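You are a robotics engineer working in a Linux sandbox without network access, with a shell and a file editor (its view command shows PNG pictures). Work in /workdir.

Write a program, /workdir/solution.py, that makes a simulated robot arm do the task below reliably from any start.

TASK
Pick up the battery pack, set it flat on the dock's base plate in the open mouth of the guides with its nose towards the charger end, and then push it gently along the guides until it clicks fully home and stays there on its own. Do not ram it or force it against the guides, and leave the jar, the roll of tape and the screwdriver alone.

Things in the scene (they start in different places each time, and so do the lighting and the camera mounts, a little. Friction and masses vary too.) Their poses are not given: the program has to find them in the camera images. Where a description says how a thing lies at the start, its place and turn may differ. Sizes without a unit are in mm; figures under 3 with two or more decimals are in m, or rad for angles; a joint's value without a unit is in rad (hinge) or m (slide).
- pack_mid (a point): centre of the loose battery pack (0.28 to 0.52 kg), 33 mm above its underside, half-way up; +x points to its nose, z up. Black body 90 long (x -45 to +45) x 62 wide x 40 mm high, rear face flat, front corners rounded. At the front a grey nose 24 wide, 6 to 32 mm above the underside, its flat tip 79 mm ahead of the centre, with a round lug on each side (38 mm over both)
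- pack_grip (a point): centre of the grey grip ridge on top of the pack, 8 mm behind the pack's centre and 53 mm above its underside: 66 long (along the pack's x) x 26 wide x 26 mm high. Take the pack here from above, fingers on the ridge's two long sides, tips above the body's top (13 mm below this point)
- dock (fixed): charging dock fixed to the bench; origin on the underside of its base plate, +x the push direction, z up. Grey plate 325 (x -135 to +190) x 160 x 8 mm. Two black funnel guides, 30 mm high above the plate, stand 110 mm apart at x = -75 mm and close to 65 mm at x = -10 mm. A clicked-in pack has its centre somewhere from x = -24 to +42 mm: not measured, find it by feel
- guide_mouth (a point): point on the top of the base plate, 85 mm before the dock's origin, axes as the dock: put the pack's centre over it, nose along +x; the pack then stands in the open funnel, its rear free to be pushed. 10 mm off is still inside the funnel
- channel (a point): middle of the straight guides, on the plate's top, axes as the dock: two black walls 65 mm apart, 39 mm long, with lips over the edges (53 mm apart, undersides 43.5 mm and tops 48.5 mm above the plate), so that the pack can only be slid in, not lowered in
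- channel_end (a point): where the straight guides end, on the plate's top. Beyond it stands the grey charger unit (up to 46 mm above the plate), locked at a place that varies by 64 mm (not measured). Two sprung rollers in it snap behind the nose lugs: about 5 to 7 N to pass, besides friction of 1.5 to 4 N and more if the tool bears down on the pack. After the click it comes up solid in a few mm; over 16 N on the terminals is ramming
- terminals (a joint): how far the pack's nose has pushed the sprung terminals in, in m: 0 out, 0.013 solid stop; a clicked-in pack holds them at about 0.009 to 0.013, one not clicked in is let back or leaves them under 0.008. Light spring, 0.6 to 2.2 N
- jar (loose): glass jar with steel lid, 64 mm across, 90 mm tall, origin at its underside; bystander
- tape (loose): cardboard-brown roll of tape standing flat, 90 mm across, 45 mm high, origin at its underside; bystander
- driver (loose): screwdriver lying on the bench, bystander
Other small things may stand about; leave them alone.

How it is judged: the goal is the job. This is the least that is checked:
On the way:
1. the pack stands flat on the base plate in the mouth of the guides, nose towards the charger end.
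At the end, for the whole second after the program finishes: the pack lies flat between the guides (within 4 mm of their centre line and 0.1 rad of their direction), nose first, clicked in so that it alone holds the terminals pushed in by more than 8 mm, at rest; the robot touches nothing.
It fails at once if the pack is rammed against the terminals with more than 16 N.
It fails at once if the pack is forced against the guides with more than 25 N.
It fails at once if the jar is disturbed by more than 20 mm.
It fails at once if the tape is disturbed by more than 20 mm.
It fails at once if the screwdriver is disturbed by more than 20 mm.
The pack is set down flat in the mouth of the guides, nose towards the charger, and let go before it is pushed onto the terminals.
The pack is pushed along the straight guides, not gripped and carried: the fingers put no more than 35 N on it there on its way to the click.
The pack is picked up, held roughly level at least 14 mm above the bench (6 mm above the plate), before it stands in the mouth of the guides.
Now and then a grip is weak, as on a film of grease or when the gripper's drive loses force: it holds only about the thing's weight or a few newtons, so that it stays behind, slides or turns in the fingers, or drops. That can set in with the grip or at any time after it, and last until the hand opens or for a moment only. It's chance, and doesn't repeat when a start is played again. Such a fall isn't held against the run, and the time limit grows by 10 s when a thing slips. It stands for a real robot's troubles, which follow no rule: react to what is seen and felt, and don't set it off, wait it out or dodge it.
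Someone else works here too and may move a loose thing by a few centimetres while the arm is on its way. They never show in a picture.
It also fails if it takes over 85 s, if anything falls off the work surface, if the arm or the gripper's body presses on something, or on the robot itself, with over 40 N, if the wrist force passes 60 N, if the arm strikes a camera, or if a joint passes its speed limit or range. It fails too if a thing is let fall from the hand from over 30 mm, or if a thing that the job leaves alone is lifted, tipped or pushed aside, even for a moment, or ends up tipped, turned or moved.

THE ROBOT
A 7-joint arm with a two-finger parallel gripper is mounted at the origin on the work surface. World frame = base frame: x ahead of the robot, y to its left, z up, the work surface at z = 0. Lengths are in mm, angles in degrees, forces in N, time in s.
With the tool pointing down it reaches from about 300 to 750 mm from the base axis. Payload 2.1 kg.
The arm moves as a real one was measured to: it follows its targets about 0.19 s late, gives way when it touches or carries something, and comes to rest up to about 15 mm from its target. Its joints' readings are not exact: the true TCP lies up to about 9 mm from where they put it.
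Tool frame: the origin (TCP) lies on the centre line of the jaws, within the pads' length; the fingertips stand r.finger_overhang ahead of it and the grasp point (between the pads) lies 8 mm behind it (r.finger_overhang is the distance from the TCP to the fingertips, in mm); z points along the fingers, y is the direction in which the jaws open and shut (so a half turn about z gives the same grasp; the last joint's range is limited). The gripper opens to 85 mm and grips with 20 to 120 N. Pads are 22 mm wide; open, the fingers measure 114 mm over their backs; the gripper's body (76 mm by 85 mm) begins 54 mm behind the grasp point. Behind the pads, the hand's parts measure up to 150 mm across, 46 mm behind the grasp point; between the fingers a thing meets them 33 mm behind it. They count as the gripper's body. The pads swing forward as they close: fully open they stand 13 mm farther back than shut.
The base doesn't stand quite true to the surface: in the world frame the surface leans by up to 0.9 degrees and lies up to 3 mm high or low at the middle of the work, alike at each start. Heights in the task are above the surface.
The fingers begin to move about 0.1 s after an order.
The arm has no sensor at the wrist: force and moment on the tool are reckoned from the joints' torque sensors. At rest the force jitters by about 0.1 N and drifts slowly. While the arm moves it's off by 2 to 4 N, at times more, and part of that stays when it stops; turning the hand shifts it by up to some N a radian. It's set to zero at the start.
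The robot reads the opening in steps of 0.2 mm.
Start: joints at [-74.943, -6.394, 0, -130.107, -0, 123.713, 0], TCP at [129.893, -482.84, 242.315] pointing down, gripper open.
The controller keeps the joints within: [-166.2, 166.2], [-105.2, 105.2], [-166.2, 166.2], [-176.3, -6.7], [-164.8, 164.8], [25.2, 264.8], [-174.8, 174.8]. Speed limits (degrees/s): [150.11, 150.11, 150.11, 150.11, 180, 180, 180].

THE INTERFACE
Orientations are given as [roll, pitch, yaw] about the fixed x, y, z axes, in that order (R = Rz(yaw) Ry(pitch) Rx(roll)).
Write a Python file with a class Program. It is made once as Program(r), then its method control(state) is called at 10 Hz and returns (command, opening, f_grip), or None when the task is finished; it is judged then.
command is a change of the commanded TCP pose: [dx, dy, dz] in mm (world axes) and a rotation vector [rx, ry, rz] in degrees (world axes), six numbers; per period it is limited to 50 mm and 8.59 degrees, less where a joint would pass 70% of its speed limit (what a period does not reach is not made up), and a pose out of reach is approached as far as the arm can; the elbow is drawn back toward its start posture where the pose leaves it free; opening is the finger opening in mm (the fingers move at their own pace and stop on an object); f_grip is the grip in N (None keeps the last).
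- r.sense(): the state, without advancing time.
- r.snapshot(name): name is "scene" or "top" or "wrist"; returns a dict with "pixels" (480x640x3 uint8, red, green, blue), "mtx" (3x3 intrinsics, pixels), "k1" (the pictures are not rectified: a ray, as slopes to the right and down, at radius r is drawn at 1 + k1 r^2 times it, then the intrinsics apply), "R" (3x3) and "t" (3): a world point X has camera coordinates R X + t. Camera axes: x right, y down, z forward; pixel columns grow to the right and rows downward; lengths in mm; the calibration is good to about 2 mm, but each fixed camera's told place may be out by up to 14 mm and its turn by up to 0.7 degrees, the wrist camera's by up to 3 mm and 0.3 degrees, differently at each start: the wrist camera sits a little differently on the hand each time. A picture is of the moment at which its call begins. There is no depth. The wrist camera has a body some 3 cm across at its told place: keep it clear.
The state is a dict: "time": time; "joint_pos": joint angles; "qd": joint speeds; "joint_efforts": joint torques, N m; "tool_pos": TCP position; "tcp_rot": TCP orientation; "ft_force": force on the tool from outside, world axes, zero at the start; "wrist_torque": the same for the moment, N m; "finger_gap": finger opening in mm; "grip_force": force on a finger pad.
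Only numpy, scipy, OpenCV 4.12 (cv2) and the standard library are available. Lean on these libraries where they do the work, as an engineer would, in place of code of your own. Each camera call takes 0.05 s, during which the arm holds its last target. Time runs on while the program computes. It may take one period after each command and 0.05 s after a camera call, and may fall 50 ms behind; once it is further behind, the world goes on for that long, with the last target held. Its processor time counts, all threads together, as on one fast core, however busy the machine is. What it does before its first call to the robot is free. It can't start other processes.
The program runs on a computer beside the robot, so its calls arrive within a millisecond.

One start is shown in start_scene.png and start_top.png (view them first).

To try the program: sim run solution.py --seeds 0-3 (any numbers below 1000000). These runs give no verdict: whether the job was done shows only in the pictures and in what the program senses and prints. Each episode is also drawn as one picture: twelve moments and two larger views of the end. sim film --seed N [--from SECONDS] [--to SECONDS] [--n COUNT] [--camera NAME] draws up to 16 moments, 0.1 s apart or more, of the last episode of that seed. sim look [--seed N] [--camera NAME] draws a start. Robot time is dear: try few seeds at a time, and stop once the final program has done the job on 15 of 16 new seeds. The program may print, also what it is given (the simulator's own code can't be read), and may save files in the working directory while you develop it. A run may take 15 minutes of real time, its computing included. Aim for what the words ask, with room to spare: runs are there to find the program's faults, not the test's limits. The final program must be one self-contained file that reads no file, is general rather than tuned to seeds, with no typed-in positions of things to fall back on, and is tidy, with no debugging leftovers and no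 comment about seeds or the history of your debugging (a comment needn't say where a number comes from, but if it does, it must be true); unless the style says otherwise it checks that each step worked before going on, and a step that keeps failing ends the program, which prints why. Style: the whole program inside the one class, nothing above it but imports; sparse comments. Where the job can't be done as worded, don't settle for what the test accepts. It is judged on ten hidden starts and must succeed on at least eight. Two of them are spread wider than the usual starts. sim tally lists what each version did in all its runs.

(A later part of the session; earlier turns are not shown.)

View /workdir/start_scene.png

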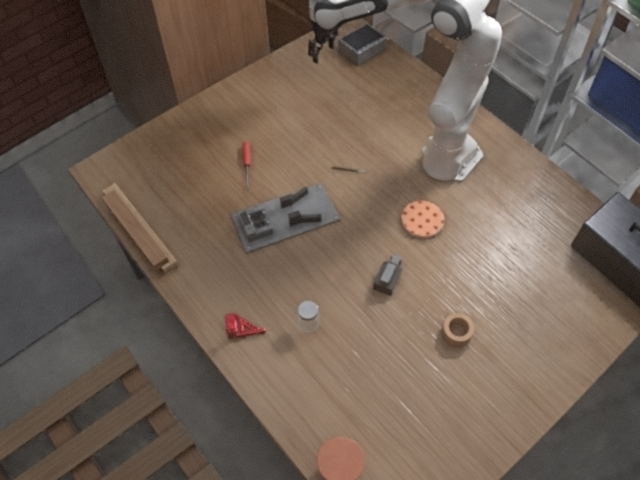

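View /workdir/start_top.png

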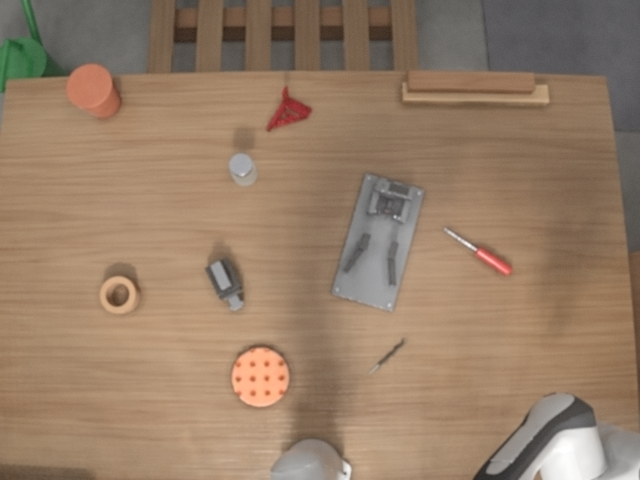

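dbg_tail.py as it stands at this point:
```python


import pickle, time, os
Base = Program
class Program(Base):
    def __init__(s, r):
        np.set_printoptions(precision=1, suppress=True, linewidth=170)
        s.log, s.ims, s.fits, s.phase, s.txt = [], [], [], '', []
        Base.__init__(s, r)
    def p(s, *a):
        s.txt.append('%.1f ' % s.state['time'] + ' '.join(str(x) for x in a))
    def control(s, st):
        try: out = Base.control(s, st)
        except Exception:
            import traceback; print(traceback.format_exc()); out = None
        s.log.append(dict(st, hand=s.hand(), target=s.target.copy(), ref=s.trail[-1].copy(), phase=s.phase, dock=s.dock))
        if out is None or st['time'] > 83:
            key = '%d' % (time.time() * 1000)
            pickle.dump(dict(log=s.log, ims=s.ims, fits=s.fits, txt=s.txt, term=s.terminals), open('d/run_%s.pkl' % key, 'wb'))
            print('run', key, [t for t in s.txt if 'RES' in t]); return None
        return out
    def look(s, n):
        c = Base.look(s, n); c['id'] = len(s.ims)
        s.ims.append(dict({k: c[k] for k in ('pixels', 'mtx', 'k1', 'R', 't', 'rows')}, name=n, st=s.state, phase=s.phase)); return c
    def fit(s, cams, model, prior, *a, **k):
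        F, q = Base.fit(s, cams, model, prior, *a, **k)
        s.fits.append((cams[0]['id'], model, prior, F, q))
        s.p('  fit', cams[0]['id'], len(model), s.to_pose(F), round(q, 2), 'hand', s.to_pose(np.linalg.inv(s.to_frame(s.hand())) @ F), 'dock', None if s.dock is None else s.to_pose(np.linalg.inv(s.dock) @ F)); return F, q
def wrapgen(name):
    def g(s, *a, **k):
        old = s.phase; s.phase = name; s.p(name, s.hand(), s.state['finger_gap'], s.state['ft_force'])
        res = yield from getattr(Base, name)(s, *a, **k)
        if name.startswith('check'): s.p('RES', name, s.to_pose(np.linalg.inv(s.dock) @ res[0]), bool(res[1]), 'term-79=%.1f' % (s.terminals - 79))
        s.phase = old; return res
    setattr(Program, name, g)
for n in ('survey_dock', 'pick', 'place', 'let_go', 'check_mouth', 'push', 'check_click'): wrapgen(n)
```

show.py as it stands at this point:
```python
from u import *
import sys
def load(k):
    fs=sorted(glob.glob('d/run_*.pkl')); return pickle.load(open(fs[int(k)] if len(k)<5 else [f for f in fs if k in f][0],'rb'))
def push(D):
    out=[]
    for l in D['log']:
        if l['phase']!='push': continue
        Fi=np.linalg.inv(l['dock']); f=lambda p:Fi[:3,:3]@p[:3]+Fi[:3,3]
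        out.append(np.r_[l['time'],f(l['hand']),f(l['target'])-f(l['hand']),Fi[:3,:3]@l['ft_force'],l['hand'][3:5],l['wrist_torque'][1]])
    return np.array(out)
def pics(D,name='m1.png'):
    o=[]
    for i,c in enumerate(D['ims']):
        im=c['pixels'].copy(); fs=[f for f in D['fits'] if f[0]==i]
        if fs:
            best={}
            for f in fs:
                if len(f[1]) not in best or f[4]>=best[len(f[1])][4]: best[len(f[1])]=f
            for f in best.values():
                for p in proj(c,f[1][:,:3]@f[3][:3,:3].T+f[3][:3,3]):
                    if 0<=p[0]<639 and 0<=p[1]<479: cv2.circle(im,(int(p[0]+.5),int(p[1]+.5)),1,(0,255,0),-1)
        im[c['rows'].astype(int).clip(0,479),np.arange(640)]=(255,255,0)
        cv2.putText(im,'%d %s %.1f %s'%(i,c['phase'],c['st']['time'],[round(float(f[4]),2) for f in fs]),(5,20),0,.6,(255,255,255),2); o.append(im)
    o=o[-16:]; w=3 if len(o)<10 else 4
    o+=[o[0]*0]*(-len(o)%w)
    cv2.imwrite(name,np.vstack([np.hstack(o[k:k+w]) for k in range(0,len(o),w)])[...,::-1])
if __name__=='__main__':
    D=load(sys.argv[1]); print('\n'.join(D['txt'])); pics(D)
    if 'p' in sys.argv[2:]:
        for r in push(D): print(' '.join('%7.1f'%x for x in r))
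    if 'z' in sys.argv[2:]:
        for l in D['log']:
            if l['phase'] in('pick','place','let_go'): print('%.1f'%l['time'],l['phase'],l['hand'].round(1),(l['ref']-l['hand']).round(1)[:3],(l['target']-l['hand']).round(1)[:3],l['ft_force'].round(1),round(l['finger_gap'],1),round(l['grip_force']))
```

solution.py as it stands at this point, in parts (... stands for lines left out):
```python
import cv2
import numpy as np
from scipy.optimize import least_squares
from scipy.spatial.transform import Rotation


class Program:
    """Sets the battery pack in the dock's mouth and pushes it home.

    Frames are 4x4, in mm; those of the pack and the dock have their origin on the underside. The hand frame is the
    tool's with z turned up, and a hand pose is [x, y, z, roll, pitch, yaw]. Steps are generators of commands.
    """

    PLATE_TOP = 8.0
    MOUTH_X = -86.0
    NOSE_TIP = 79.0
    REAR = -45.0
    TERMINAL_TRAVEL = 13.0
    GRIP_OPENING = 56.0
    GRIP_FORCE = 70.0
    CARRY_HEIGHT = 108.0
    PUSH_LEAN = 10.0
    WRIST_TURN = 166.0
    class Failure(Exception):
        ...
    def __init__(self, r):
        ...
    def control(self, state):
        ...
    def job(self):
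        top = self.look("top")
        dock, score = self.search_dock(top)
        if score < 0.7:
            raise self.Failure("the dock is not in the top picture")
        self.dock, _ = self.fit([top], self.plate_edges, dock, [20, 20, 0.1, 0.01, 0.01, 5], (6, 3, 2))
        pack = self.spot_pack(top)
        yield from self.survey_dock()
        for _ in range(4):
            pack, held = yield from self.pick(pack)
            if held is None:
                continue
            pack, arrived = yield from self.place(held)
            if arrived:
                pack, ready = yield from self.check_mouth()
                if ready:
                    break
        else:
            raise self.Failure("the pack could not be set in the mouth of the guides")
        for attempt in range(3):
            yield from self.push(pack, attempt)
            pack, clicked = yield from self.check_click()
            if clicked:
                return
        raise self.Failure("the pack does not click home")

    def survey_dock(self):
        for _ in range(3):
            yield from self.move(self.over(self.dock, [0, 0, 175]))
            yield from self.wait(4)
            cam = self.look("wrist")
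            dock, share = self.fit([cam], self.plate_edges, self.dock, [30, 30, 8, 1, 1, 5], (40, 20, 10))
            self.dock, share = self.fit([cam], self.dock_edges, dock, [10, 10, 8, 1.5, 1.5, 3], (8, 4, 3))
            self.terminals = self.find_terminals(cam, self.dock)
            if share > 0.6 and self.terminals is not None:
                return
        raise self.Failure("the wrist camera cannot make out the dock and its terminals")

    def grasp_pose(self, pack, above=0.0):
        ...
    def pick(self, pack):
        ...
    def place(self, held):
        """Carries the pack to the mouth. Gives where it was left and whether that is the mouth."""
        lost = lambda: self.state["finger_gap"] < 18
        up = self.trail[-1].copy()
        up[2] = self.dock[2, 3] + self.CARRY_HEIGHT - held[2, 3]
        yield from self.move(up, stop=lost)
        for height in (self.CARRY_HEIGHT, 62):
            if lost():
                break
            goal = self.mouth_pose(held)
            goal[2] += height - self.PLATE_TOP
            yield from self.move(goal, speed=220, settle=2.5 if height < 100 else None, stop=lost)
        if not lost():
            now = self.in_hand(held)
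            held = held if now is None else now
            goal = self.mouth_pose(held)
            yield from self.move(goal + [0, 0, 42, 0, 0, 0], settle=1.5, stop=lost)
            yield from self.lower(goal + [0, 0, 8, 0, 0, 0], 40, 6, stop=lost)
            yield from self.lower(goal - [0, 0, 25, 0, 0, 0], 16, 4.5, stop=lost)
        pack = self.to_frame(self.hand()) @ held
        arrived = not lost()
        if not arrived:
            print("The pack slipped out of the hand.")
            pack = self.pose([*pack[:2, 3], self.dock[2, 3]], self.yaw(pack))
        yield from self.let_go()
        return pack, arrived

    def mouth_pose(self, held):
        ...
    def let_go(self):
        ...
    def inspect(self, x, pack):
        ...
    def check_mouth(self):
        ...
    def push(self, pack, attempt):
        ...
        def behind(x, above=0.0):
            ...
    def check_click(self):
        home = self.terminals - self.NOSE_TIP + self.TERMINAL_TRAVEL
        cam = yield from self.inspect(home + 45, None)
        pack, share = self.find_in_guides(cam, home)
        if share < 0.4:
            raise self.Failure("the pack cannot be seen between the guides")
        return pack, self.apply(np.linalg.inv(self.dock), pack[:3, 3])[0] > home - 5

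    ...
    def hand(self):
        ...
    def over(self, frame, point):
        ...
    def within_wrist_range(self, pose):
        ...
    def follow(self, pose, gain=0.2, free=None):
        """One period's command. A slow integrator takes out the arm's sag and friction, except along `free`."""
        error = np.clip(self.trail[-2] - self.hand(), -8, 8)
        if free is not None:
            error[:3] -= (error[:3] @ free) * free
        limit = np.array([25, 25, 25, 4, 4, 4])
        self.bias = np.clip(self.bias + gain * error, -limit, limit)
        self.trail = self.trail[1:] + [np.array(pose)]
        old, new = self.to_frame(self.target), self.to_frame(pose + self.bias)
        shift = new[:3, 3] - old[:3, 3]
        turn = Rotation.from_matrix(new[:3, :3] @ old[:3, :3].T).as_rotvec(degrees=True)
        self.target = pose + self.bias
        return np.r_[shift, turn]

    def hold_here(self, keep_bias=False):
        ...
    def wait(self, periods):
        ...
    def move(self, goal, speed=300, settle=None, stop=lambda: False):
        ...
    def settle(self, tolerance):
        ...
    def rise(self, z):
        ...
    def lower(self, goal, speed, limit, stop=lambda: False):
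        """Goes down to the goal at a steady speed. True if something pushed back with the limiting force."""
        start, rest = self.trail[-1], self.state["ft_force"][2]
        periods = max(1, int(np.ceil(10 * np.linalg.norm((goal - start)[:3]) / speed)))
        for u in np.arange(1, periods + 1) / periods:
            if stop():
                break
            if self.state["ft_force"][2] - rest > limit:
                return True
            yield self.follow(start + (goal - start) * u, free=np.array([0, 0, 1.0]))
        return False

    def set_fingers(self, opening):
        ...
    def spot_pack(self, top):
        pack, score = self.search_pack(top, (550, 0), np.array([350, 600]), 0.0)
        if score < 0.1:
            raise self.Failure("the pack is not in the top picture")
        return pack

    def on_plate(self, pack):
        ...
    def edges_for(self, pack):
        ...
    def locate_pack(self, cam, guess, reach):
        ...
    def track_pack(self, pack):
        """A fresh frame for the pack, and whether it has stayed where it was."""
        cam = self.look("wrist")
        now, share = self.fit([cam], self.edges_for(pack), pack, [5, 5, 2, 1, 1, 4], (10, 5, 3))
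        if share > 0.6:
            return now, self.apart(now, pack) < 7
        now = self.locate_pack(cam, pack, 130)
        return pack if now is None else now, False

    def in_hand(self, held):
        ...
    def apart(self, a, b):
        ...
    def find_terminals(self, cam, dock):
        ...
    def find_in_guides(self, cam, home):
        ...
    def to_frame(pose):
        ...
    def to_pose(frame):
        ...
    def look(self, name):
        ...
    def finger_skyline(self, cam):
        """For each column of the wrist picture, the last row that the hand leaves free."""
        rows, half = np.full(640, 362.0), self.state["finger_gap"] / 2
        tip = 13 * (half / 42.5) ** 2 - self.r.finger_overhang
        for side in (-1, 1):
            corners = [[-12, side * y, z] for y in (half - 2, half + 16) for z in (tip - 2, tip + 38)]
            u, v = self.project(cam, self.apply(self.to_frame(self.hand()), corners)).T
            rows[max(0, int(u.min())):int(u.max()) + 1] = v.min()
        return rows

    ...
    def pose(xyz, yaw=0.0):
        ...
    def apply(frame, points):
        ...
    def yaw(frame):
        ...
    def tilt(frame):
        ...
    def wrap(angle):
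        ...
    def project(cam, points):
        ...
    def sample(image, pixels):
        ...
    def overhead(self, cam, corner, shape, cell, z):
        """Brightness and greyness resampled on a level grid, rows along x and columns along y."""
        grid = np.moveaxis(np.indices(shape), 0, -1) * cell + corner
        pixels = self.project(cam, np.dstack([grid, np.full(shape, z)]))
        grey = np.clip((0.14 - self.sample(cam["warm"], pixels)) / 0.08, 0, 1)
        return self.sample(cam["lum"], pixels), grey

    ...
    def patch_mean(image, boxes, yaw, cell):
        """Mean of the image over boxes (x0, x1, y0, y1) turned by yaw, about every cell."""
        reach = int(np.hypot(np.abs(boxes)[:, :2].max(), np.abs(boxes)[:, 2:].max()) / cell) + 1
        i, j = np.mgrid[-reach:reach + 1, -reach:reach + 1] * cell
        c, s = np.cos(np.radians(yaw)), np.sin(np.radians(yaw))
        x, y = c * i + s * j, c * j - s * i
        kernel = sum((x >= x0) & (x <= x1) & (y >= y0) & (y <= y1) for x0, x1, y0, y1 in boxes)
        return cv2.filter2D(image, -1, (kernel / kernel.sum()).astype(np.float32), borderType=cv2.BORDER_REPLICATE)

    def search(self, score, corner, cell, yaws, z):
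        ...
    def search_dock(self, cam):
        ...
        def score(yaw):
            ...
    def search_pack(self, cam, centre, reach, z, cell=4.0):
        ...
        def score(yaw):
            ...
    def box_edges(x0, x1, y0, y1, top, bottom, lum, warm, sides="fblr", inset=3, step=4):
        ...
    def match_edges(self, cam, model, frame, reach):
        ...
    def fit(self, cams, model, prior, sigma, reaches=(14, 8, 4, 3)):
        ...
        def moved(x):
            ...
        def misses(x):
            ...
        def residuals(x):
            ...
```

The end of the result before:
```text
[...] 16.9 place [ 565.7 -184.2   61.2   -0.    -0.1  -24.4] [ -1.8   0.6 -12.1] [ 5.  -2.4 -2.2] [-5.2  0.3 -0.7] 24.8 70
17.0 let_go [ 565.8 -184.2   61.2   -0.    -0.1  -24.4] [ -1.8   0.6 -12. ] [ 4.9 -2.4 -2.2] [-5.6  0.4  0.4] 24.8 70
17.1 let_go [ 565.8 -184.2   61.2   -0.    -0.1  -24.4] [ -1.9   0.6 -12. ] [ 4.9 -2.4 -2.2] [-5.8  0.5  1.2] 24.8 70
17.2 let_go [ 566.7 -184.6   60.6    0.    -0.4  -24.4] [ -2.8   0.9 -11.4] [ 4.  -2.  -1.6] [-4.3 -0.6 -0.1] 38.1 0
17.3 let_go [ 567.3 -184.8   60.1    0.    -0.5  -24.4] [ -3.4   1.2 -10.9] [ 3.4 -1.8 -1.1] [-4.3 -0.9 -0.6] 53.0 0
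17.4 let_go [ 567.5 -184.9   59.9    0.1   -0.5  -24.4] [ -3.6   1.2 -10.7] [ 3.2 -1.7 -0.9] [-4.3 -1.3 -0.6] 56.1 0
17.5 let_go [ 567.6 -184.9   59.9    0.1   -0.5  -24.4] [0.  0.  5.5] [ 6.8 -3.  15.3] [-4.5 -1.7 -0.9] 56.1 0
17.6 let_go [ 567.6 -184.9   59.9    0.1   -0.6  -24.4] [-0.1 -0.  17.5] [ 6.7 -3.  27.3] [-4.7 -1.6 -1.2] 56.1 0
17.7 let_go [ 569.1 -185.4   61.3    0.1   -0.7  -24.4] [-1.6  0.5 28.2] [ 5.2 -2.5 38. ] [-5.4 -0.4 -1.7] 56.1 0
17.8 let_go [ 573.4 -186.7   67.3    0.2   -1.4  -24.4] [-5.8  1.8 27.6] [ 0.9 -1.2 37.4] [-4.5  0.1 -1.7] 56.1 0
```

```bash
cd /workdir; cat > solution.py <<'E'
import cv2
import numpy as np
from scipy.optimize import least_squares
from scipy.spatial.transform import Rotation


class Program:
    """Sets the battery pack in the dock's mouth and pushes it home.

    Frames are 4x4, in mm; those of the pack and the dock have their origin on the underside. The hand frame is the
    tool's with z turned up, and a pose is [x, y, z, roll, pitch, yaw]. The steps are generators of commands.
    """

    PLATE_TOP = 8.0
    MOUTH_X = -86.0
    PACK_REAR = -45.0
    NOSE_TIP = 79.0
    TERMINAL_TRAVEL = 13.0
    TIP_HEIGHT = 46.0       # fingertips above the pack's underside when gripping
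    GRIP_OPENING = 56.0
    GRIP_FORCE = 70.0
    CARRY_HEIGHT = 110.0    # clears the jar
    CLEAR_HEIGHT = 130.0    # TCP height at which the empty hand may travel
    PUSH_HEIGHT = 20.0
    PUSH_LEAN = 10.0        # so that only the fingertips touch the pack
    WRIST_TURN = 166.0

    class Failure(Exception):
        pass

    def __init__(self, r):
        cv2.setNumThreads(1)
        box = self.box_edges
        self.plate_edges = box(-135, 190, -80, 80, 8, 8, 0, 3, step=7)
        self.dock_edges = np.vstack([self.plate_edges,
                                     box(-10, 29, 26.5, 45, 56.5, 56.5, 1, 0, "fl", step=3),
                                     box(-10, 29, -45, -26.5, 56.5, 56.5, 1, 0, "fr", step=3)])
        ridge = box(-41, 25, -13, 13, 65, 40, -1, 0, step=3)
        front = box(-45, 45, -23, 23, 40, 40, 1, 1, "f", step=3)
        self.pack_on_wood = np.vstack([ridge, front, box(-45, 37, -31, 31, 40, 40, 0.5, 2, "blr"),
                                       box(45, 79, -12, 12, 32, 32, 0, 3, "f", step=2)])
        self.pack_on_plate = np.vstack([ridge, front, box(-45, 37, -31, 31, 40, 0, 1, 0, "blr")])
        self.r = r
        self.state = r.sense()
        self.parked = self.target = self.hand()
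        self.trail = [self.target] * 3
        self.bias = np.zeros(6)
        self.opening = 85.0
        self.dock = None
        self.home = None    # dock x of the pack's centre at the solid stop
        self.steps = self.job()

    def control(self, state):
        self.state = state
        try:
            return next(self.steps), self.opening, self.GRIP_FORCE
        except StopIteration:
            return None
        except self.Failure as why:
            print("Stopped:", why)
            return None

    # ---------------------------------------------------------------- the job

    def job(self):
        top = self.look("top")
        self.dock = self.spot_dock(top)
        pack = self.spot_pack(top)
        yield from self.survey_dock()
        for _ in range(5):
            pack = yield from self.find_pack(pack)
            pack, held = yield from self.pick(pack)
            if held is None:
                continue
            pack = yield from self.place(held)
            if self.on_plate(pack):
                pack, ready = yield from self.check_mouth(pack)
                if ready:
                    break
        else:
            raise self.Failure("the pack could not be set in the mouth of the guides")
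        for _ in range(3):
            solid = yield from self.push(pack)
            pack = yield from self.find_in_guides()
            if solid and self.in_dock(pack)[0] > self.home - 7:
                return
            print("The pack is not home yet.")
        raise self.Failure("the pack does not click home")

    def survey_dock(self):
        for x, z in ((5, 175), (25, 160), (-10, 200)):
            yield from self.move(self.over_dock(x, z))
            yield from self.wait(4)
            cam = self.look("wrist")
            dock, _ = self.fit(cam, self.plate_edges, self.dock, [30, 30, 8, 1, 1, 5], (40, 20, 10))
            dock, share = self.fit(cam, self.dock_edges, dock, [10, 10, 8, 1.5, 1.5, 3], (8, 4, 3))
            terminals = self.find_terminals(cam, dock)
            if share > 0.6 and terminals is not None:
                self.dock, self.home = dock, terminals + self.TERMINAL_TRAVEL - self.NOSE_TIP
                return
        raise self.Failure("the wrist camera cannot make out the dock and its terminals")

    def find_pack(self, guess):
        tried = []
        yield from self.rise(self.CLEAR_HEIGHT)
        self.opening = 85.0
        for _ in range(3):
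            yaw = self.to_pose(guess)[5]
            spot = self.apply(self.level([*guess[:2, 3], 0], yaw), [30, 0, 165])
            yield from self.move(self.within_wrist_range(np.r_[spot, 0, 0, yaw]))
            yield from self.wait(3)
            pack = self.locate_pack(self.look("wrist"), guess)
            if pack is not None:
                return pack
            print("The pack is not where it was expected; looking from above.")
            yield from self.move(self.parked)
            guess = self.spot_pack(self.look("top"), tried)
            tried.append(guess)
        raise self.Failure("the pack cannot be found with its ridge up")

    def pick(self, pack):
        """Gives the pack's frame and, if it is now firmly lifted, its frame in the hand."""
        pack, around = yield from self.reach_for(pack)
        if not around:
            return pack, None
        for self.opening in np.arange(self.GRIP_OPENING, 22, -5):
            yield from self.wait(1)
        yield from self.set_fingers(0.0)
        if self.holding():
            pack, _ = self.fit(self.look("wrist"), self.edges_for(pack), pack, [4, 6, 2, 1, 1, 8])
            grasp = self.hand()
            gripped = np.linalg.inv(self.to_frame(grasp)) @ pack
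            for height in (25, self.CARRY_HEIGHT):
                yield from self.move(grasp + [0, 0, height, 0, 0, 0], speed=110, tolerance=9, loaded=True)
                held = self.in_hand(gripped)
                if held is None or self.apart(held, gripped) > 4:
                    break
            else:
                return pack, held
            print("The pack slips in the fingers; gripping it afresh.")
            yield from self.lower(grasp + [0, 0, 20, 0, 0, 0], 90, 6, loaded=True)
            yield from self.lower(grasp - [0, 0, 15, 0, 0, 0], 30, 5, loaded=True)
        yield from self.let_go()
        return pack, None

    def reach_for(self, pack):
        """Brings the open fingers round the ridge, looking again at each stage in case the pack has been moved."""
        self.opening = self.GRIP_OPENING
        for _ in range(4):
            hover = self.grasp_pose(pack, 42)
            if np.abs(hover - self.hand())[[0, 1, 5]].max() > 40:
                yield from self.rise(self.CLEAR_HEIGHT)
                yield from self.move(np.r_[hover[:2], max(hover[2], self.CLEAR_HEIGHT), hover[3:]])
            yield from self.move(hover, tolerance=4)
            pack, still = self.track_pack(pack)
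            if not still:
                continue
            blocked = yield from self.lower(self.grasp_pose(pack, 10), 45, 7)
            blocked = blocked or (yield from self.lower(self.grasp_pose(pack), 20, 7))
            if not blocked:
                yield from self.settle(2)
            pack, still = self.track_pack(pack)
            if still and np.abs(self.grasp_pose(pack) - self.hand())[:3].max() < 6:
                return pack, True
            self.hold_here()
            yield from self.rise(hover[2])
        return pack, False

    def grasp_pose(self, pack, above=0.0):
        if self.tilt(pack) < 4:
            pack = self.level(pack[:3, 3], self.to_pose(pack)[5])
        hand = pack @ self.level([2, 0, self.TIP_HEIGHT + self.r.finger_overhang + above])
        return self.within_wrist_range(self.to_pose(hand))

    def place(self, held):
        """Carries the pack to the mouth, coming from behind so as not to pass over the guides. Gives its frame."""
        yield from self.move(self.carry_pose(held, -145, self.CARRY_HEIGHT), speed=170, loaded=True)
        for height, tolerance in ((66, 5), (48, 3)):
            now = self.in_hand(held)
            held = held if now is None else now
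            yield from self.move(self.carry_pose(held, self.MOUTH_X, height), 150, tolerance, loaded=True)
        yield from self.lower(self.carry_pose(held, self.MOUTH_X, self.PLATE_TOP + 8), 40, 6, loaded=True)
        yield from self.lower(self.carry_pose(held, self.MOUTH_X, -20), 18, 4.5, loaded=True)
        if not self.holding():
            print("The pack slipped out of the hand.")
        pack = self.to_frame(self.hand()) @ held
        yield from self.let_go()
        return pack

    def carry_pose(self, held, x, z):
        """The hand pose that puts the held pack level on the dock's centre line."""
        if self.tilt(held) < 4:
            held = self.level(held[:3, 3], self.to_pose(held)[5])
        pack = self.to_frame(self.over_dock(x, z))
        return self.within_wrist_range(self.to_pose(pack @ np.linalg.inv(held)))

    def let_go(self):
        yield from self.set_fingers(self.GRIP_OPENING)
        self.hold_here()
        yield from self.rise(self.hand()[2] + 40)

    def look_at_dock(self, x):
        yield from self.rise(100)
        self.opening = 85.0
        yield from self.move(self.over_dock(x, 135))
        yield from self.wait(4)
        cam = self.look("wrist")
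        dock, share = self.fit(cam, self.dock_edges, self.dock, [5, 5, 4, 1, 1, 1], (10, 5, 3))
        if share > 0.6:
            self.dock = dock
        return cam

    def check_mouth(self, guess):
        pack = self.locate_pack((yield from self.look_at_dock(-45)), guess)
        if pack is None:
            return guess, False
        x, y, z, roll, pitch, yaw = self.in_dock(pack)
        flat = abs(z - self.PLATE_TOP) < 6 and np.hypot(roll, pitch) < 4
        return pack, flat and -100 < x < -70 and abs(y) < 8 and abs(yaw) < 8

    def push_pose(self, x, above=0.0):
        """The hand pose at which the shut fingertips meet the rear of a pack whose centre is at dock x."""
        tip = Rotation.from_euler("y", -self.PUSH_LEAN, degrees=True).apply([11, 0, -self.r.finger_overhang])
        pose = self.over_dock(x + self.PACK_REAR - tip[0], self.PLATE_TOP + self.PUSH_HEIGHT + above - tip[2])
        pose[4] = -self.PUSH_LEAN
        return pose

    def pushed_to(self):
        return (self.hand() - self.push_pose(0))[:3] @ self.dock[:3, 0]

    def push(self, pack):
        """Pushes from behind and backs off. True if the solid stop was felt."""
        start = self.in_dock(pack)[0] - 20
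        self.opening = 0.0
        yield from self.move(self.push_pose(start, 70), tolerance=5)
        solid = False
        if not (yield from self.lower(self.push_pose(start), 50, 7)):
            yield from self.settle(3)
            solid = yield from self.slide_home(start)
            self.hold_here()
            self.bias = np.zeros(6)
            yield from self.move(self.push_pose(self.pushed_to() - 28, 8), speed=70, tolerance=12)
        yield from self.rise(self.hand()[2] + 70)
        return solid

    def slide_home(self, start):
        """Advances by feel. Forces are taken against the free and sliding levels, as the reading has an offset."""
        axis, x = self.dock[:3, 0], start
        forces, free, sliding = [], [], []
        peak, peak_at, snapped = 3.0, np.inf, False
        while x < self.home + 45:
            at = self.pushed_to()
            to_go = self.home - at
            forces.append(-self.state["ft_force"] @ axis)
            if len(free) < 8:
                free.append(forces[-1])
            elif at > start + 25 and to_go > 28:
                sliding.append(forces[-1])
            level = np.median(sliding[-20:]) if len(sliding) > 5 else np.median(free) + 2.5
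            extra = np.mean(forces[-2:]) - level
            if to_go < 9 and extra > 3.5:
                return True
            if extra > (10 if to_go < 30 else 8):
                return False
            if to_go < 30 and extra > peak:
                peak, peak_at = extra, at
            if not snapped and (at > peak_at + 2.5 or to_go < 14):
                # The arm is sprung against the rollers: ease off as they give, so that it coasts gently.
                snapped = True
                x -= np.clip(2 * (peak - 4), 0, 8)
                for _ in range(7):
                    yield self.follow(self.push_pose(x), gain=0)
                continue
            x += 1.5 if len(free) < 8 else 2.5 if to_go > 42 else 1.0 if to_go > 26 else 0.7
            yield self.follow(self.push_pose(x), gain=0.1 if to_go > 30 else 0, free=axis)
        return False

    def find_in_guides(self):
        reached = self.pushed_to() + 28
        cam = yield from self.look_at_dock(reached + 45)
        fits = [self.fit(cam, self.pack_on_plate, self.dock @ self.level([x, 0, self.PLATE_TOP]),
                         [10, 10, 0.3, 0.2, 0.2, 2], (8, 4, 3)) for x in reached + np.arange(-30, 21, 6)]
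        pack, share = max(fits, key=lambda found: found[1])
        if share < 0.42:
            raise self.Failure("the pack cannot be seen between the guides")
        return pack

    # ---------------------------------------------------------------- motion

    def hand(self):
        tool = Rotation.from_euler("xyz", self.state["tcp_rot"], degrees=True)
        roll, pitch, yaw = (tool * Rotation.from_rotvec([np.pi, 0, 0])).as_euler("xyz", degrees=True)
        joints = self.state["joint_pos"]
        unwound = joints[0] + joints[2] - joints[6]
        return np.r_[self.state["tool_pos"], roll, pitch, unwound + self.wrap(yaw - unwound)]

    def holding(self):
        return 20 < self.state["finger_gap"] < 40

    def over_dock(self, x, z):
        return self.within_wrist_range(np.r_[self.apply(self.dock, [x, 0, z]), 0, 0, self.to_pose(self.dock)[5]])

    def within_wrist_range(self, pose):
        bearing = np.degrees(np.arctan2(pose[1], pose[0]))
        return np.r_[pose[:5], bearing + np.clip(self.wrap(pose[5] - bearing), -self.WRIST_TURN, self.WRIST_TURN)]

    def follow(self, pose, gain=0.2, free=None):
        """One period's command. A slow integrator takes out the arm's sag and friction, except along `free`."""
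        error = np.clip(self.trail[-2] - self.hand(), -8, 8)
        if free is not None:
            error[:3] -= (error[:3] @ free) * free
        limit = np.array([25, 25, 30, 4, 4, 4])
        self.bias = np.clip(self.bias + gain * error, -limit, limit)
        self.trail = self.trail[1:] + [pose]
        old, self.target = self.to_frame(self.target), pose + self.bias
        new = self.to_frame(self.target)
        turn = Rotation.from_matrix(new[:3, :3] @ old[:3, :3].T).as_rotvec(degrees=True)
        return np.r_[new[:3, 3] - old[:3, 3], turn]

    def hold_here(self):
        self.trail = [self.hand()] * 3

    def wait(self, periods):
        for _ in range(periods):
            yield self.follow(self.trail[-1], gain=0)

    def move(self, goal, speed=280, tolerance=None, loaded=False):
        """A smooth straight move. A loaded one ends as soon as the pack is lost."""
        start, old_bias = self.trail[-1], self.bias
        distance, turn = np.linalg.norm((goal - start)[:3]), np.abs(goal - start)[3:].max()
        rising = goal[2] - start[2] > 0.7 * distance
        new_bias = np.array([0, 0, 2 + 7 * loaded + 8 * rising, 0, 0, 0]) if distance > 24 else old_bias
        periods = int(np.ceil(10 * max(distance / speed, turn / 50, np.sqrt(distance / 220), 0.1)))
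        for u in np.arange(1, periods + 1) / periods:
            if loaded and not self.holding():
                return
            self.bias = old_bias + (new_bias - old_bias) * u
            yield self.follow(start + (goal - start) * u * u * (3 - 2 * u), gain=0)
        if tolerance:
            yield from self.wait(2)
            yield from self.settle(tolerance)

    def settle(self, tolerance):
        for _ in range(15):
            error = np.abs(self.trail[-1] - self.hand())
            if error[:3].max() < tolerance and error[3:].max() < 2:
                return
            yield self.follow(self.trail[-1], gain=0.25)

    def rise(self, z):
        if self.hand()[2] < z - 10:
            yield from self.move(np.r_[self.trail[-1][:2], z, self.trail[-1][3:]], tolerance=12)

    def lower(self, goal, speed, limit, loaded=False):
        """Goes down to the goal at a steady speed. True if something pushed back with the limiting force."""
        start, rest = self.trail[-1], self.state["ft_force"][2]
        periods = max(1, int(np.ceil(10 * np.linalg.norm((goal - start)[:3]) / speed)))
        for u in np.arange(1, periods + 1) / periods:
            if loaded and not self.holding():
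                break
            if self.state["ft_force"][2] - rest > limit:
                return True
            yield self.follow(start + (goal - start) * u, free=np.array([0, 0, 1.0]))
        return False

    def set_fingers(self, opening):
        self.opening = opening
        gaps = []
        while len(gaps) < 4 or (abs(gaps[-1] - gaps[-2]) > 0.3 and len(gaps) < 20):
            yield from self.wait(1)
            gaps.append(self.state["finger_gap"])

    # ---------------------------------------------------------------- finding things

    def spot_dock(self, top):
        corner, cell = np.array([150.0, -650.0]), 8.0
        lum, grey = self.overhead(top, corner, (105, 163), cell, 15.0)

        def score(yaw):
            def mean(image, *boxes):
                return self.patch_mean(image, boxes, yaw, cell)
            rim = mean(grey, (-155, 210, 84, 100), (-155, 210, -100, -84), (-155, -139, -84, 84), (194, 210, -84, 84))
            dark = mean(lum, (-40, 25, 32, 48), (-40, 25, -48, -32), (90, 150, -25, 25))
            contrast = np.clip(mean(lum, (-125, -40, -30, 30)) - dark, -0.4, 0.4)
            return mean(grey, (-131, 186, -76, 76)) - rim + 0.3 * contrast

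        for dock in self.best_matches(score, corner, cell, 5, 0.0, 0.6):
            return self.fit(top, self.plate_edges, dock, [20, 20, 0.1, 0.01, 0.01, 5], (6, 3, 2))[0]
        raise self.Failure("the dock is not in the top picture")

    def spot_pack(self, top, tried=()):
        for pack in self.pack_candidates(top, np.array([550, 0]), np.array([350, 600]), 0.0):
            if all(self.apart(pack, other) > 30 for other in tried):
                return pack
        raise self.Failure("the pack is not in the top picture")

    def pack_candidates(self, cam, centre, reach, z):
        """Likely level frames: a light ridge and nose on a black body, against a lighter ground."""
        corner, cell = centre - reach, 4.0
        shape = tuple((2 * reach / cell).astype(int))
        lum, grey = self.overhead(cam, corner, shape, cell, z + 38)
        top_lum, top_grey = self.overhead(cam, corner, shape, cell, z + 66)
        ridge, nose = (-36, 20, -9, 9), (54, 76, -10, 10)

        def score(yaw):
            def mean(image, *boxes):
                return self.patch_mean(image, boxes, yaw, cell)
            black = mean(lum, (-42, 38, 18, 28), (-42, 38, -28, -18), (34, 43, -18, 18))
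            around = mean(lum, (-42, 70, 36, 46), (-42, 70, -46, -36), (-60, -50, -30, 30))
            steps = [np.clip(part - black, -0.5, 0.8) for part in (mean(top_lum, ridge), mean(lum, nose), around)]
            greyness = np.minimum(mean(top_grey, ridge), mean(grey, nose))
            return (sum(steps) + 2 * np.min(steps, 0)) / 5 + 0.5 * (greyness - 1)

        return self.best_matches(score, corner, cell, 10, z, 0.05)

    def locate_pack(self, cam, guess):
        """The pack's frame near the guess, or None. Leaning poses are tried only if no level one fits well."""
        ground = self.dock[2, 3] + self.PLATE_TOP * self.on_plate(guess)
        candidates = self.pack_candidates(cam, guess[:2, 3], np.array([140, 140]), ground)
        fits = [self.fit(cam, self.edges_for(pack), pack, [10, 10, 6, 1.5, 1.5, 8]) for pack in candidates]
        if all(share < 0.75 for _, share in fits):
            for pack in candidates[:2]:
                for roll, pitch in ((0, 0), (-25, 0), (25, 0), (0, -18), (0, 18)):
                    leaning = pack @ self.to_frame([0, 0, 66, roll, pitch, 0]) @ self.level([0, 0, -66])
                    leaning[2, 3] = ground + 0.55 * abs(roll) + 0.8 * abs(pitch)
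                    fits += [self.fit(cam, edges, leaning, [15, 15, 8, 12, 12, 12], (20, 12, 8, 4, 3))
                             for edges in (self.pack_on_wood, self.pack_on_plate)]
        pack, share = max(fits, key=lambda found: found[1] - self.tilt(found[0]) / 300, default=(None, 0))
        return pack if share > 0.55 else None

    def track_pack(self, pack):
        """A fresh frame for the pack, and whether it has stayed where it was."""
        cam = self.look("wrist")
        now, share = self.fit_pack(cam, [pack], [5, 5, 2, 1.5, 1.5, 4], (10, 5, 3))
        if share < 0.6:
            now = self.locate_pack(cam, pack)
        return (pack, False) if now is None else (now, self.apart(now, pack) < 7)

    def in_hand(self, held):
        """The pack's present frame in the hand, or None."""
        if not self.holding():
            return None
        hand, cam, sigma = self.to_frame(self.hand()), self.look("wrist"), [5, 2, 5, 1, 6, 2]
        pack, share = self.fit_pack(cam, [hand @ held], sigma)
        if share < 0.7:
            swung = [hand @ self.to_frame([0, 0, -drop, 0, pitch, 0]) @ held
                     for drop in (0, 10) for pitch in (-30, -15, 0, 15, 30)]
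            pack, share = self.fit_pack(cam, swung, sigma)
        return np.linalg.inv(hand) @ pack if share > 0.55 else None

    def fit_pack(self, cam, priors, sigma, reaches=(14, 8, 4, 3)):
        return max((self.fit(cam, edges, prior, sigma, reaches)
                    for prior in priors for edges in (self.pack_on_wood, self.pack_on_plate)),
                   key=lambda found: found[1])

    def find_terminals(self, cam, dock):
        """The dock x of the copper contacts, the only warm colour on the centre line, or None."""
        x, y = np.meshgrid(np.arange(30, 130, 0.5), np.arange(-10, 10.1, 0.5), indexing="ij")
        warm = self.sample(cam["warm"], self.project(cam, self.apply(dock, np.dstack([x, y, np.full(x.shape, 28)]))))
        profile = warm.mean(1) - np.median(warm)
        peak = profile.argmax()
        weight = np.maximum(profile - profile[peak] / 2, 0) * (np.abs(x[:, 0] - x[peak, 0]) < 12)
        return np.average(x[:, 0], weights=weight) if profile[peak] > 0.04 else None

    def in_dock(self, pack):
        return self.to_pose(np.linalg.inv(self.dock) @ pack)

    def on_plate(self, pack):
        x, y = self.in_dock(pack)[:2]
        return -135 < x < 190 and abs(y) < 80

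    def edges_for(self, pack):
        return self.pack_on_plate if self.on_plate(pack) else self.pack_on_wood

    # ---------------------------------------------------------------- pictures

    def look(self, name):
        cam = dict(self.r.snapshot(name))
        red, green, blue = cv2.split(cv2.GaussianBlur(cam["pixels"], (0, 0), 0.8).astype(np.float32))
        cam["lum"] = cv2.log(red + green + blue + 45)
        cam["warm"] = (red - blue) / (red + blue + 10)
        cam["eye"] = -cam["R"].T @ cam["t"]
        cam["rows"] = self.finger_skyline(cam) if name == "wrist" else np.full(640, 478)
        return cam

    def finger_skyline(self, cam):
        """For each column of the wrist picture, the last row that the hand leaves free."""
        rows, half = np.full(640, 362.0), self.state["finger_gap"] / 2
        tip = 13 * (half / 42.5) ** 2 - self.r.finger_overhang
        for side in (-1, 1):
            corners = [[-12, side * y, z] for y in (half - 2, half + 16) for z in (tip - 2, tip + 38)]
            u, v = self.project(cam, self.apply(self.to_frame(self.hand()), corners)).T
            rows[max(0, int(u.min())):int(u.max()) + 1] = v.min()
        return rows

    @staticmethod
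    def project(cam, points):
        seen = points @ cam["R"].T + cam["t"]
        ray = seen[..., :2] / np.maximum(seen[..., 2:], 1.0)
        ray = ray * (1 + cam["k1"] * np.minimum((ray ** 2).sum(-1, keepdims=True), 1.8))
        return ray * np.diag(cam["mtx"])[:2] + cam["mtx"][:2, 2]

    @staticmethod
    def sample(image, pixels):
        return cv2.remap(image, pixels.astype(np.float32), None, cv2.INTER_LINEAR, borderMode=cv2.BORDER_REPLICATE)

    def overhead(self, cam, corner, shape, cell, z):
        """Brightness and greyness resampled on a level grid, rows along x and columns along y."""
        grid = np.moveaxis(np.indices(shape), 0, -1) * cell + corner
        pixels = self.project(cam, np.dstack([grid, np.full(shape, z)]))
        return self.sample(cam["lum"], pixels), np.clip((0.14 - self.sample(cam["warm"], pixels)) / 0.08, 0, 1)

    @staticmethod
    def patch_mean(image, boxes, yaw, cell):
        """Mean of the image over boxes (x0, x1, y0, y1) turned by yaw, about every cell."""
        reach = int(np.hypot(np.abs(boxes)[:, :2].max(), np.abs(boxes)[:, 2:].max()) / cell) + 1
        i, j = np.mgrid[-reach:reach + 1, -reach:reach + 1] * cell
        c, s = np.cos(np.radians(yaw)), np.sin(np.radians(yaw))
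        x, y = c * i + s * j, c * j - s * i
        kernel = sum((x >= x0) & (x <= x1) & (y >= y0) & (y <= y1) for x0, x1, y0, y1 in boxes)
        return cv2.filter2D(image, -1, (kernel / kernel.sum()).astype(np.float32), borderType=cv2.BORDER_REPLICATE)

    def best_matches(self, score, corner, cell, yaw_step, z, least):
        """Up to three separate peaks of the score over place and yaw, as frames, best first."""
        yaws = np.arange(-180, 180, yaw_step)
        maps = np.array([score(yaw) for yaw in yaws])
        best, frames = maps.max(0), []
        while len(frames) < 3 and best.max() > least:
            i, j = np.unravel_index(best.argmax(), best.shape)
            frames.append(self.level([*(corner + cell * np.array([i, j])), z], yaws[maps[:, i, j].argmax()]))
            best[max(0, i - 8):i + 9, max(0, j - 8):j + 9] = -1
        return frames

    @staticmethod
    def box_edges(x0, x1, y0, y1, top, foot, lum, warm, sides="fblr", step=4):
        """Rows of: point on a box's top outline, outward normal, height of its foot, expected outward contrast."""
        along_x, along_y = np.arange(x0 + 3, x1 - 2.9, step), np.arange(y0 + 3, y1 - 2.9, step)
        rim = {"f": [(x1, y, 1, 0) for y in along_y], "b": [(x0, y, -1, 0) for y in along_y],
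               "l": [(x, y1, 0, 1) for x in along_x], "r": [(x, y0, 0, -1) for x in along_x]}
        return np.array([(x, y, top, nx, ny, 0, foot, lum, warm) for side in sides for x, y, nx, ny in rim[side]])

    def match_edges(self, cam, model, frame, reach):
        """For each visible point of the model's outline, the strongest matching step across it in the picture."""
        points, normals = model[:, :3].copy(), model[:, 3:6]
        facing = ((self.apply(np.linalg.inv(frame), cam["eye"]) - points) * normals).sum(1) > 0
        points[facing, 2] = model[facing, 6]
        pixels = self.project(cam, self.apply(frame, points))
        tangent = self.project(cam, self.apply(frame, points + np.cross(normals, [0, 0, 1]))) - pixels
        tangent /= np.linalg.norm(tangent, axis=1, keepdims=True) + 1e-9
        across = tangent[:, ::-1] * [1, -1]
        across *= np.sign(((self.project(cam, self.apply(frame, points + normals)) - pixels) * across).sum(1))[:, None]
        u, v = pixels.T
        visible = (u > 2) & (u < 637) & (v > 2) & (v < cam["rows"][np.clip(u, 0, 639).astype(int)])
        offsets = np.arange(-reach - 1, reach + 1.1, 0.5)
        strip = pixels[:, None] + offsets[None, :, None] * across[:, None]
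        profile = sum(model[:, k:k + 1] * self.sample(cam[channel], strip + shift * tangent[:, None]) / 3
                      for k, channel in ((7, "lum"), (8, "warm")) for shift in (-1.5, 0, 1.5))
        step, offsets = profile[:, 4:] - profile[:, :-4], offsets[2:-2]
        best = (step * (1 - 0.4 * (offsets / reach) ** 2)).argmax(1)
        strong = visible & (step[np.arange(len(best)), best] > 0.08) & (np.abs(offsets[best]) < reach)
        found = pixels + offsets[best][:, None] * across
        return points[strong], found[strong], across[strong], visible.sum()

    def fit(self, cam, model, prior, sigma, reaches=(14, 8, 4, 3)):
        """Refines a frame on the model's edges, tied to the prior by sigma (mm, degrees, in the prior's axes).

        Also gives the share of the visible outline that was matched.
        """
        def misses(x):
            return ((self.project(cam, self.apply(prior @ self.to_frame(x), points)) - found) * across).sum(1)

        def residuals(x, scale):
            miss = misses(x) / scale
            return np.r_[np.sign(miss) * np.sqrt(np.log1p(miss ** 2)) * scale / 2, x / sigma]

        x = np.zeros(6)
        for reach in reaches:
            points, found, across, visible = self.match_edges(cam, model, prior @ self.to_frame(x), reach)
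            x = least_squares(residuals, x, method="lm", max_nfev=42, ftol=1e-3, args=(reach / 4,)).x
        return prior @ self.to_frame(x), (np.abs(misses(x)) < 1.5).sum() / max(visible, len(model) / 2)

    # ---------------------------------------------------------------- geometry

    @staticmethod
    def to_frame(pose):
        frame = np.eye(4)
        frame[:3, :3], frame[:3, 3] = Rotation.from_euler("xyz", pose[3:], degrees=True).as_matrix(), pose[:3]
        return frame

    @staticmethod
    def to_pose(frame):
        return np.r_[frame[:3, 3], Rotation.from_matrix(frame[:3, :3]).as_euler("xyz", degrees=True)]

    def level(self, position, yaw=0.0):
        return self.to_frame([*position, 0, 0, yaw])

    @staticmethod
    def apply(frame, points):
        return np.asarray(points, float) @ frame[:3, :3].T + frame[:3, 3]

    def apart(self, a, b):
        ends = [[-45, 0, 40], [45, 0, 40]]
        return np.linalg.norm(self.apply(a, ends) - self.apply(b, ends), axis=1).max()

    @staticmethod
    def tilt(frame):
        return np.degrees(np.arccos(np.clip(frame[2, 2], -1, 1)))

    @staticmethod
    def wrap(angle):
        return (angle + 180) % 360 - 180
E
python3 - <<'E'
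s=open('dbg_tail.py').read()
s=s.replace("term=s.terminals","home=s.home").replace("cams[0]['id']","cams['id']")
a=s.index("        if name.startswith('check')"); b=s.index("        s.phase = old")
s=s[:a]+'''        if name == 'check_mouth': s.p('RES mouth', s.in_dock(res[0]), bool(res[1]))
        if name == 'find_in_guides': s.p('RES end', s.in_dock(res), 'rel home %.1f (home %.1f)' % (s.in_dock(res)[0] - s.home, s.home))
        if name == 'slide_home': s.p('RES slide', res, 'to_go %.1f' % (s.home - s.pushed_to()))
'''+s[b:]
s=s.replace("'push', 'check_click')","'push', 'slide_home', 'find_in_guides', 'find_pack', 'reach_for')")
open('dbg_tail.py','w').write(s)
s=open('show.py').read().replace("l['phase']!='push'","l['phase'] not in('push','slide_home')").replace("in('pick',","in('reach_for','pick',")
s=s.replace("print('\\n'.join(D['txt'])); pics(D)","""pics(D); last=None
    for t in D['txt']:
        w=t.split()
        if w[1]=='fit':
            q=float(t.split('] ')[1].split()[0])
            if last and (last[0]!=(w[2],w[3] in('172','138'))): print(last[2]); last=None
            if not last or q>=last[1]: last=((w[2],w[3] in('172','138')),q,t)
        else:
            if last: print(last[2]); last=None
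            print(t)""")
open('show.py','w').write(s)
E
cat solution.py dbg_tail.py > dbg.py; sim run dbg.py --seeds 1-4
```

```text
seed 1: ran (35.17 s, 1.07 s of it while the program computed)
  peaks (forces smoothed over 0.04 s; joint_speed as a share of its limit): {'wrist_N': 6.98, 'joint_speed': 0.54}
  printed:
    run 1799215081820 ['17.6 RES mouth [-86.2  -1.2   7.3  -0.3  -0.5  -1. ] True', '30.9 RES slide True to_go 1.2', '33.7 RES end [12.9  0.4  7.9  0.  -0.   0.1] rel home -1.2 (home 14.1)']
seed 2: ran (56.28 s, 3.77 s of it while the program computed)
  peaks (forces smoothed over 0.04 s; joint_speed as a share of its limit): {'wrist_N': 8.18, 'joint_speed': 0.5}; upsets: ['pack was moved 19 mm at 23.6 s']
  printed:
    The pack is not where it was expected; looking from above.
    The pack is not where it was expected; looking from above.
    run 1799215108288 ['39.8 RES mouth [-83.9  -2.1   7.1  -0.4   0.1   0.6] True', '52.0 RES slide True to_go 2.5', '54.8 RES end [-4.8 -0.2  8.   0.  -0.   0.2] rel home -0.4 (home -4.4)']
seed 3: ran (54.63 s, 4.63 s of it while the program computed)
  peaks (forces smoothed over 0.04 s; joint_speed as a share of its limit): {'wrist_N': 10.0, 'joint_speed': 0.32}; upsets: ['pack was moved 25 mm at 5.2 s']
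  printed:
    The pack slips in the fingers; gripping it afresh.
    The pack is not where it was expected; looking from above.
    The pack is not where it was expected; looking from above.
    The pack is not where it was expected; looking from above.
    Stopped: the pack cannot be found with its ridge up
    run 1799215102188 ['24.5 RES mouth [-83.5  -1.4   5.3   0.1   2.6  -0.4] False']
seed 4: ran (46.2 s, 1.3 s of it while the program computed)
  peaks (forces smoothed over 0.04 s; joint_speed as a share of its limit): {'wrist_N': 7.58, 'joint_speed': 0.23}
  printed:
    The pack slips in the fingers; gripping it afresh.
    The pack slips in the fingers; gripping it afresh.
    The pack slips in the fingers; gripping it afresh.
    The pack slips in the fingers; gripping it afresh.
    The pack slips in the fingers; gripping it afresh.
    Stopped: the pack could not be set in the mouth of the guides
    run 1799215101734 []
seed 1 drawn, picture: /workdir/pics/film_8_1.png
seed 2 drawn, picture: /workdir/pics/film_8_2.png
seed 3 drawn, picture: /workdir/pics/film_8_3.png
seed 4 drawn, picture: /workdir/pics/film_8_4.png
4 run
```

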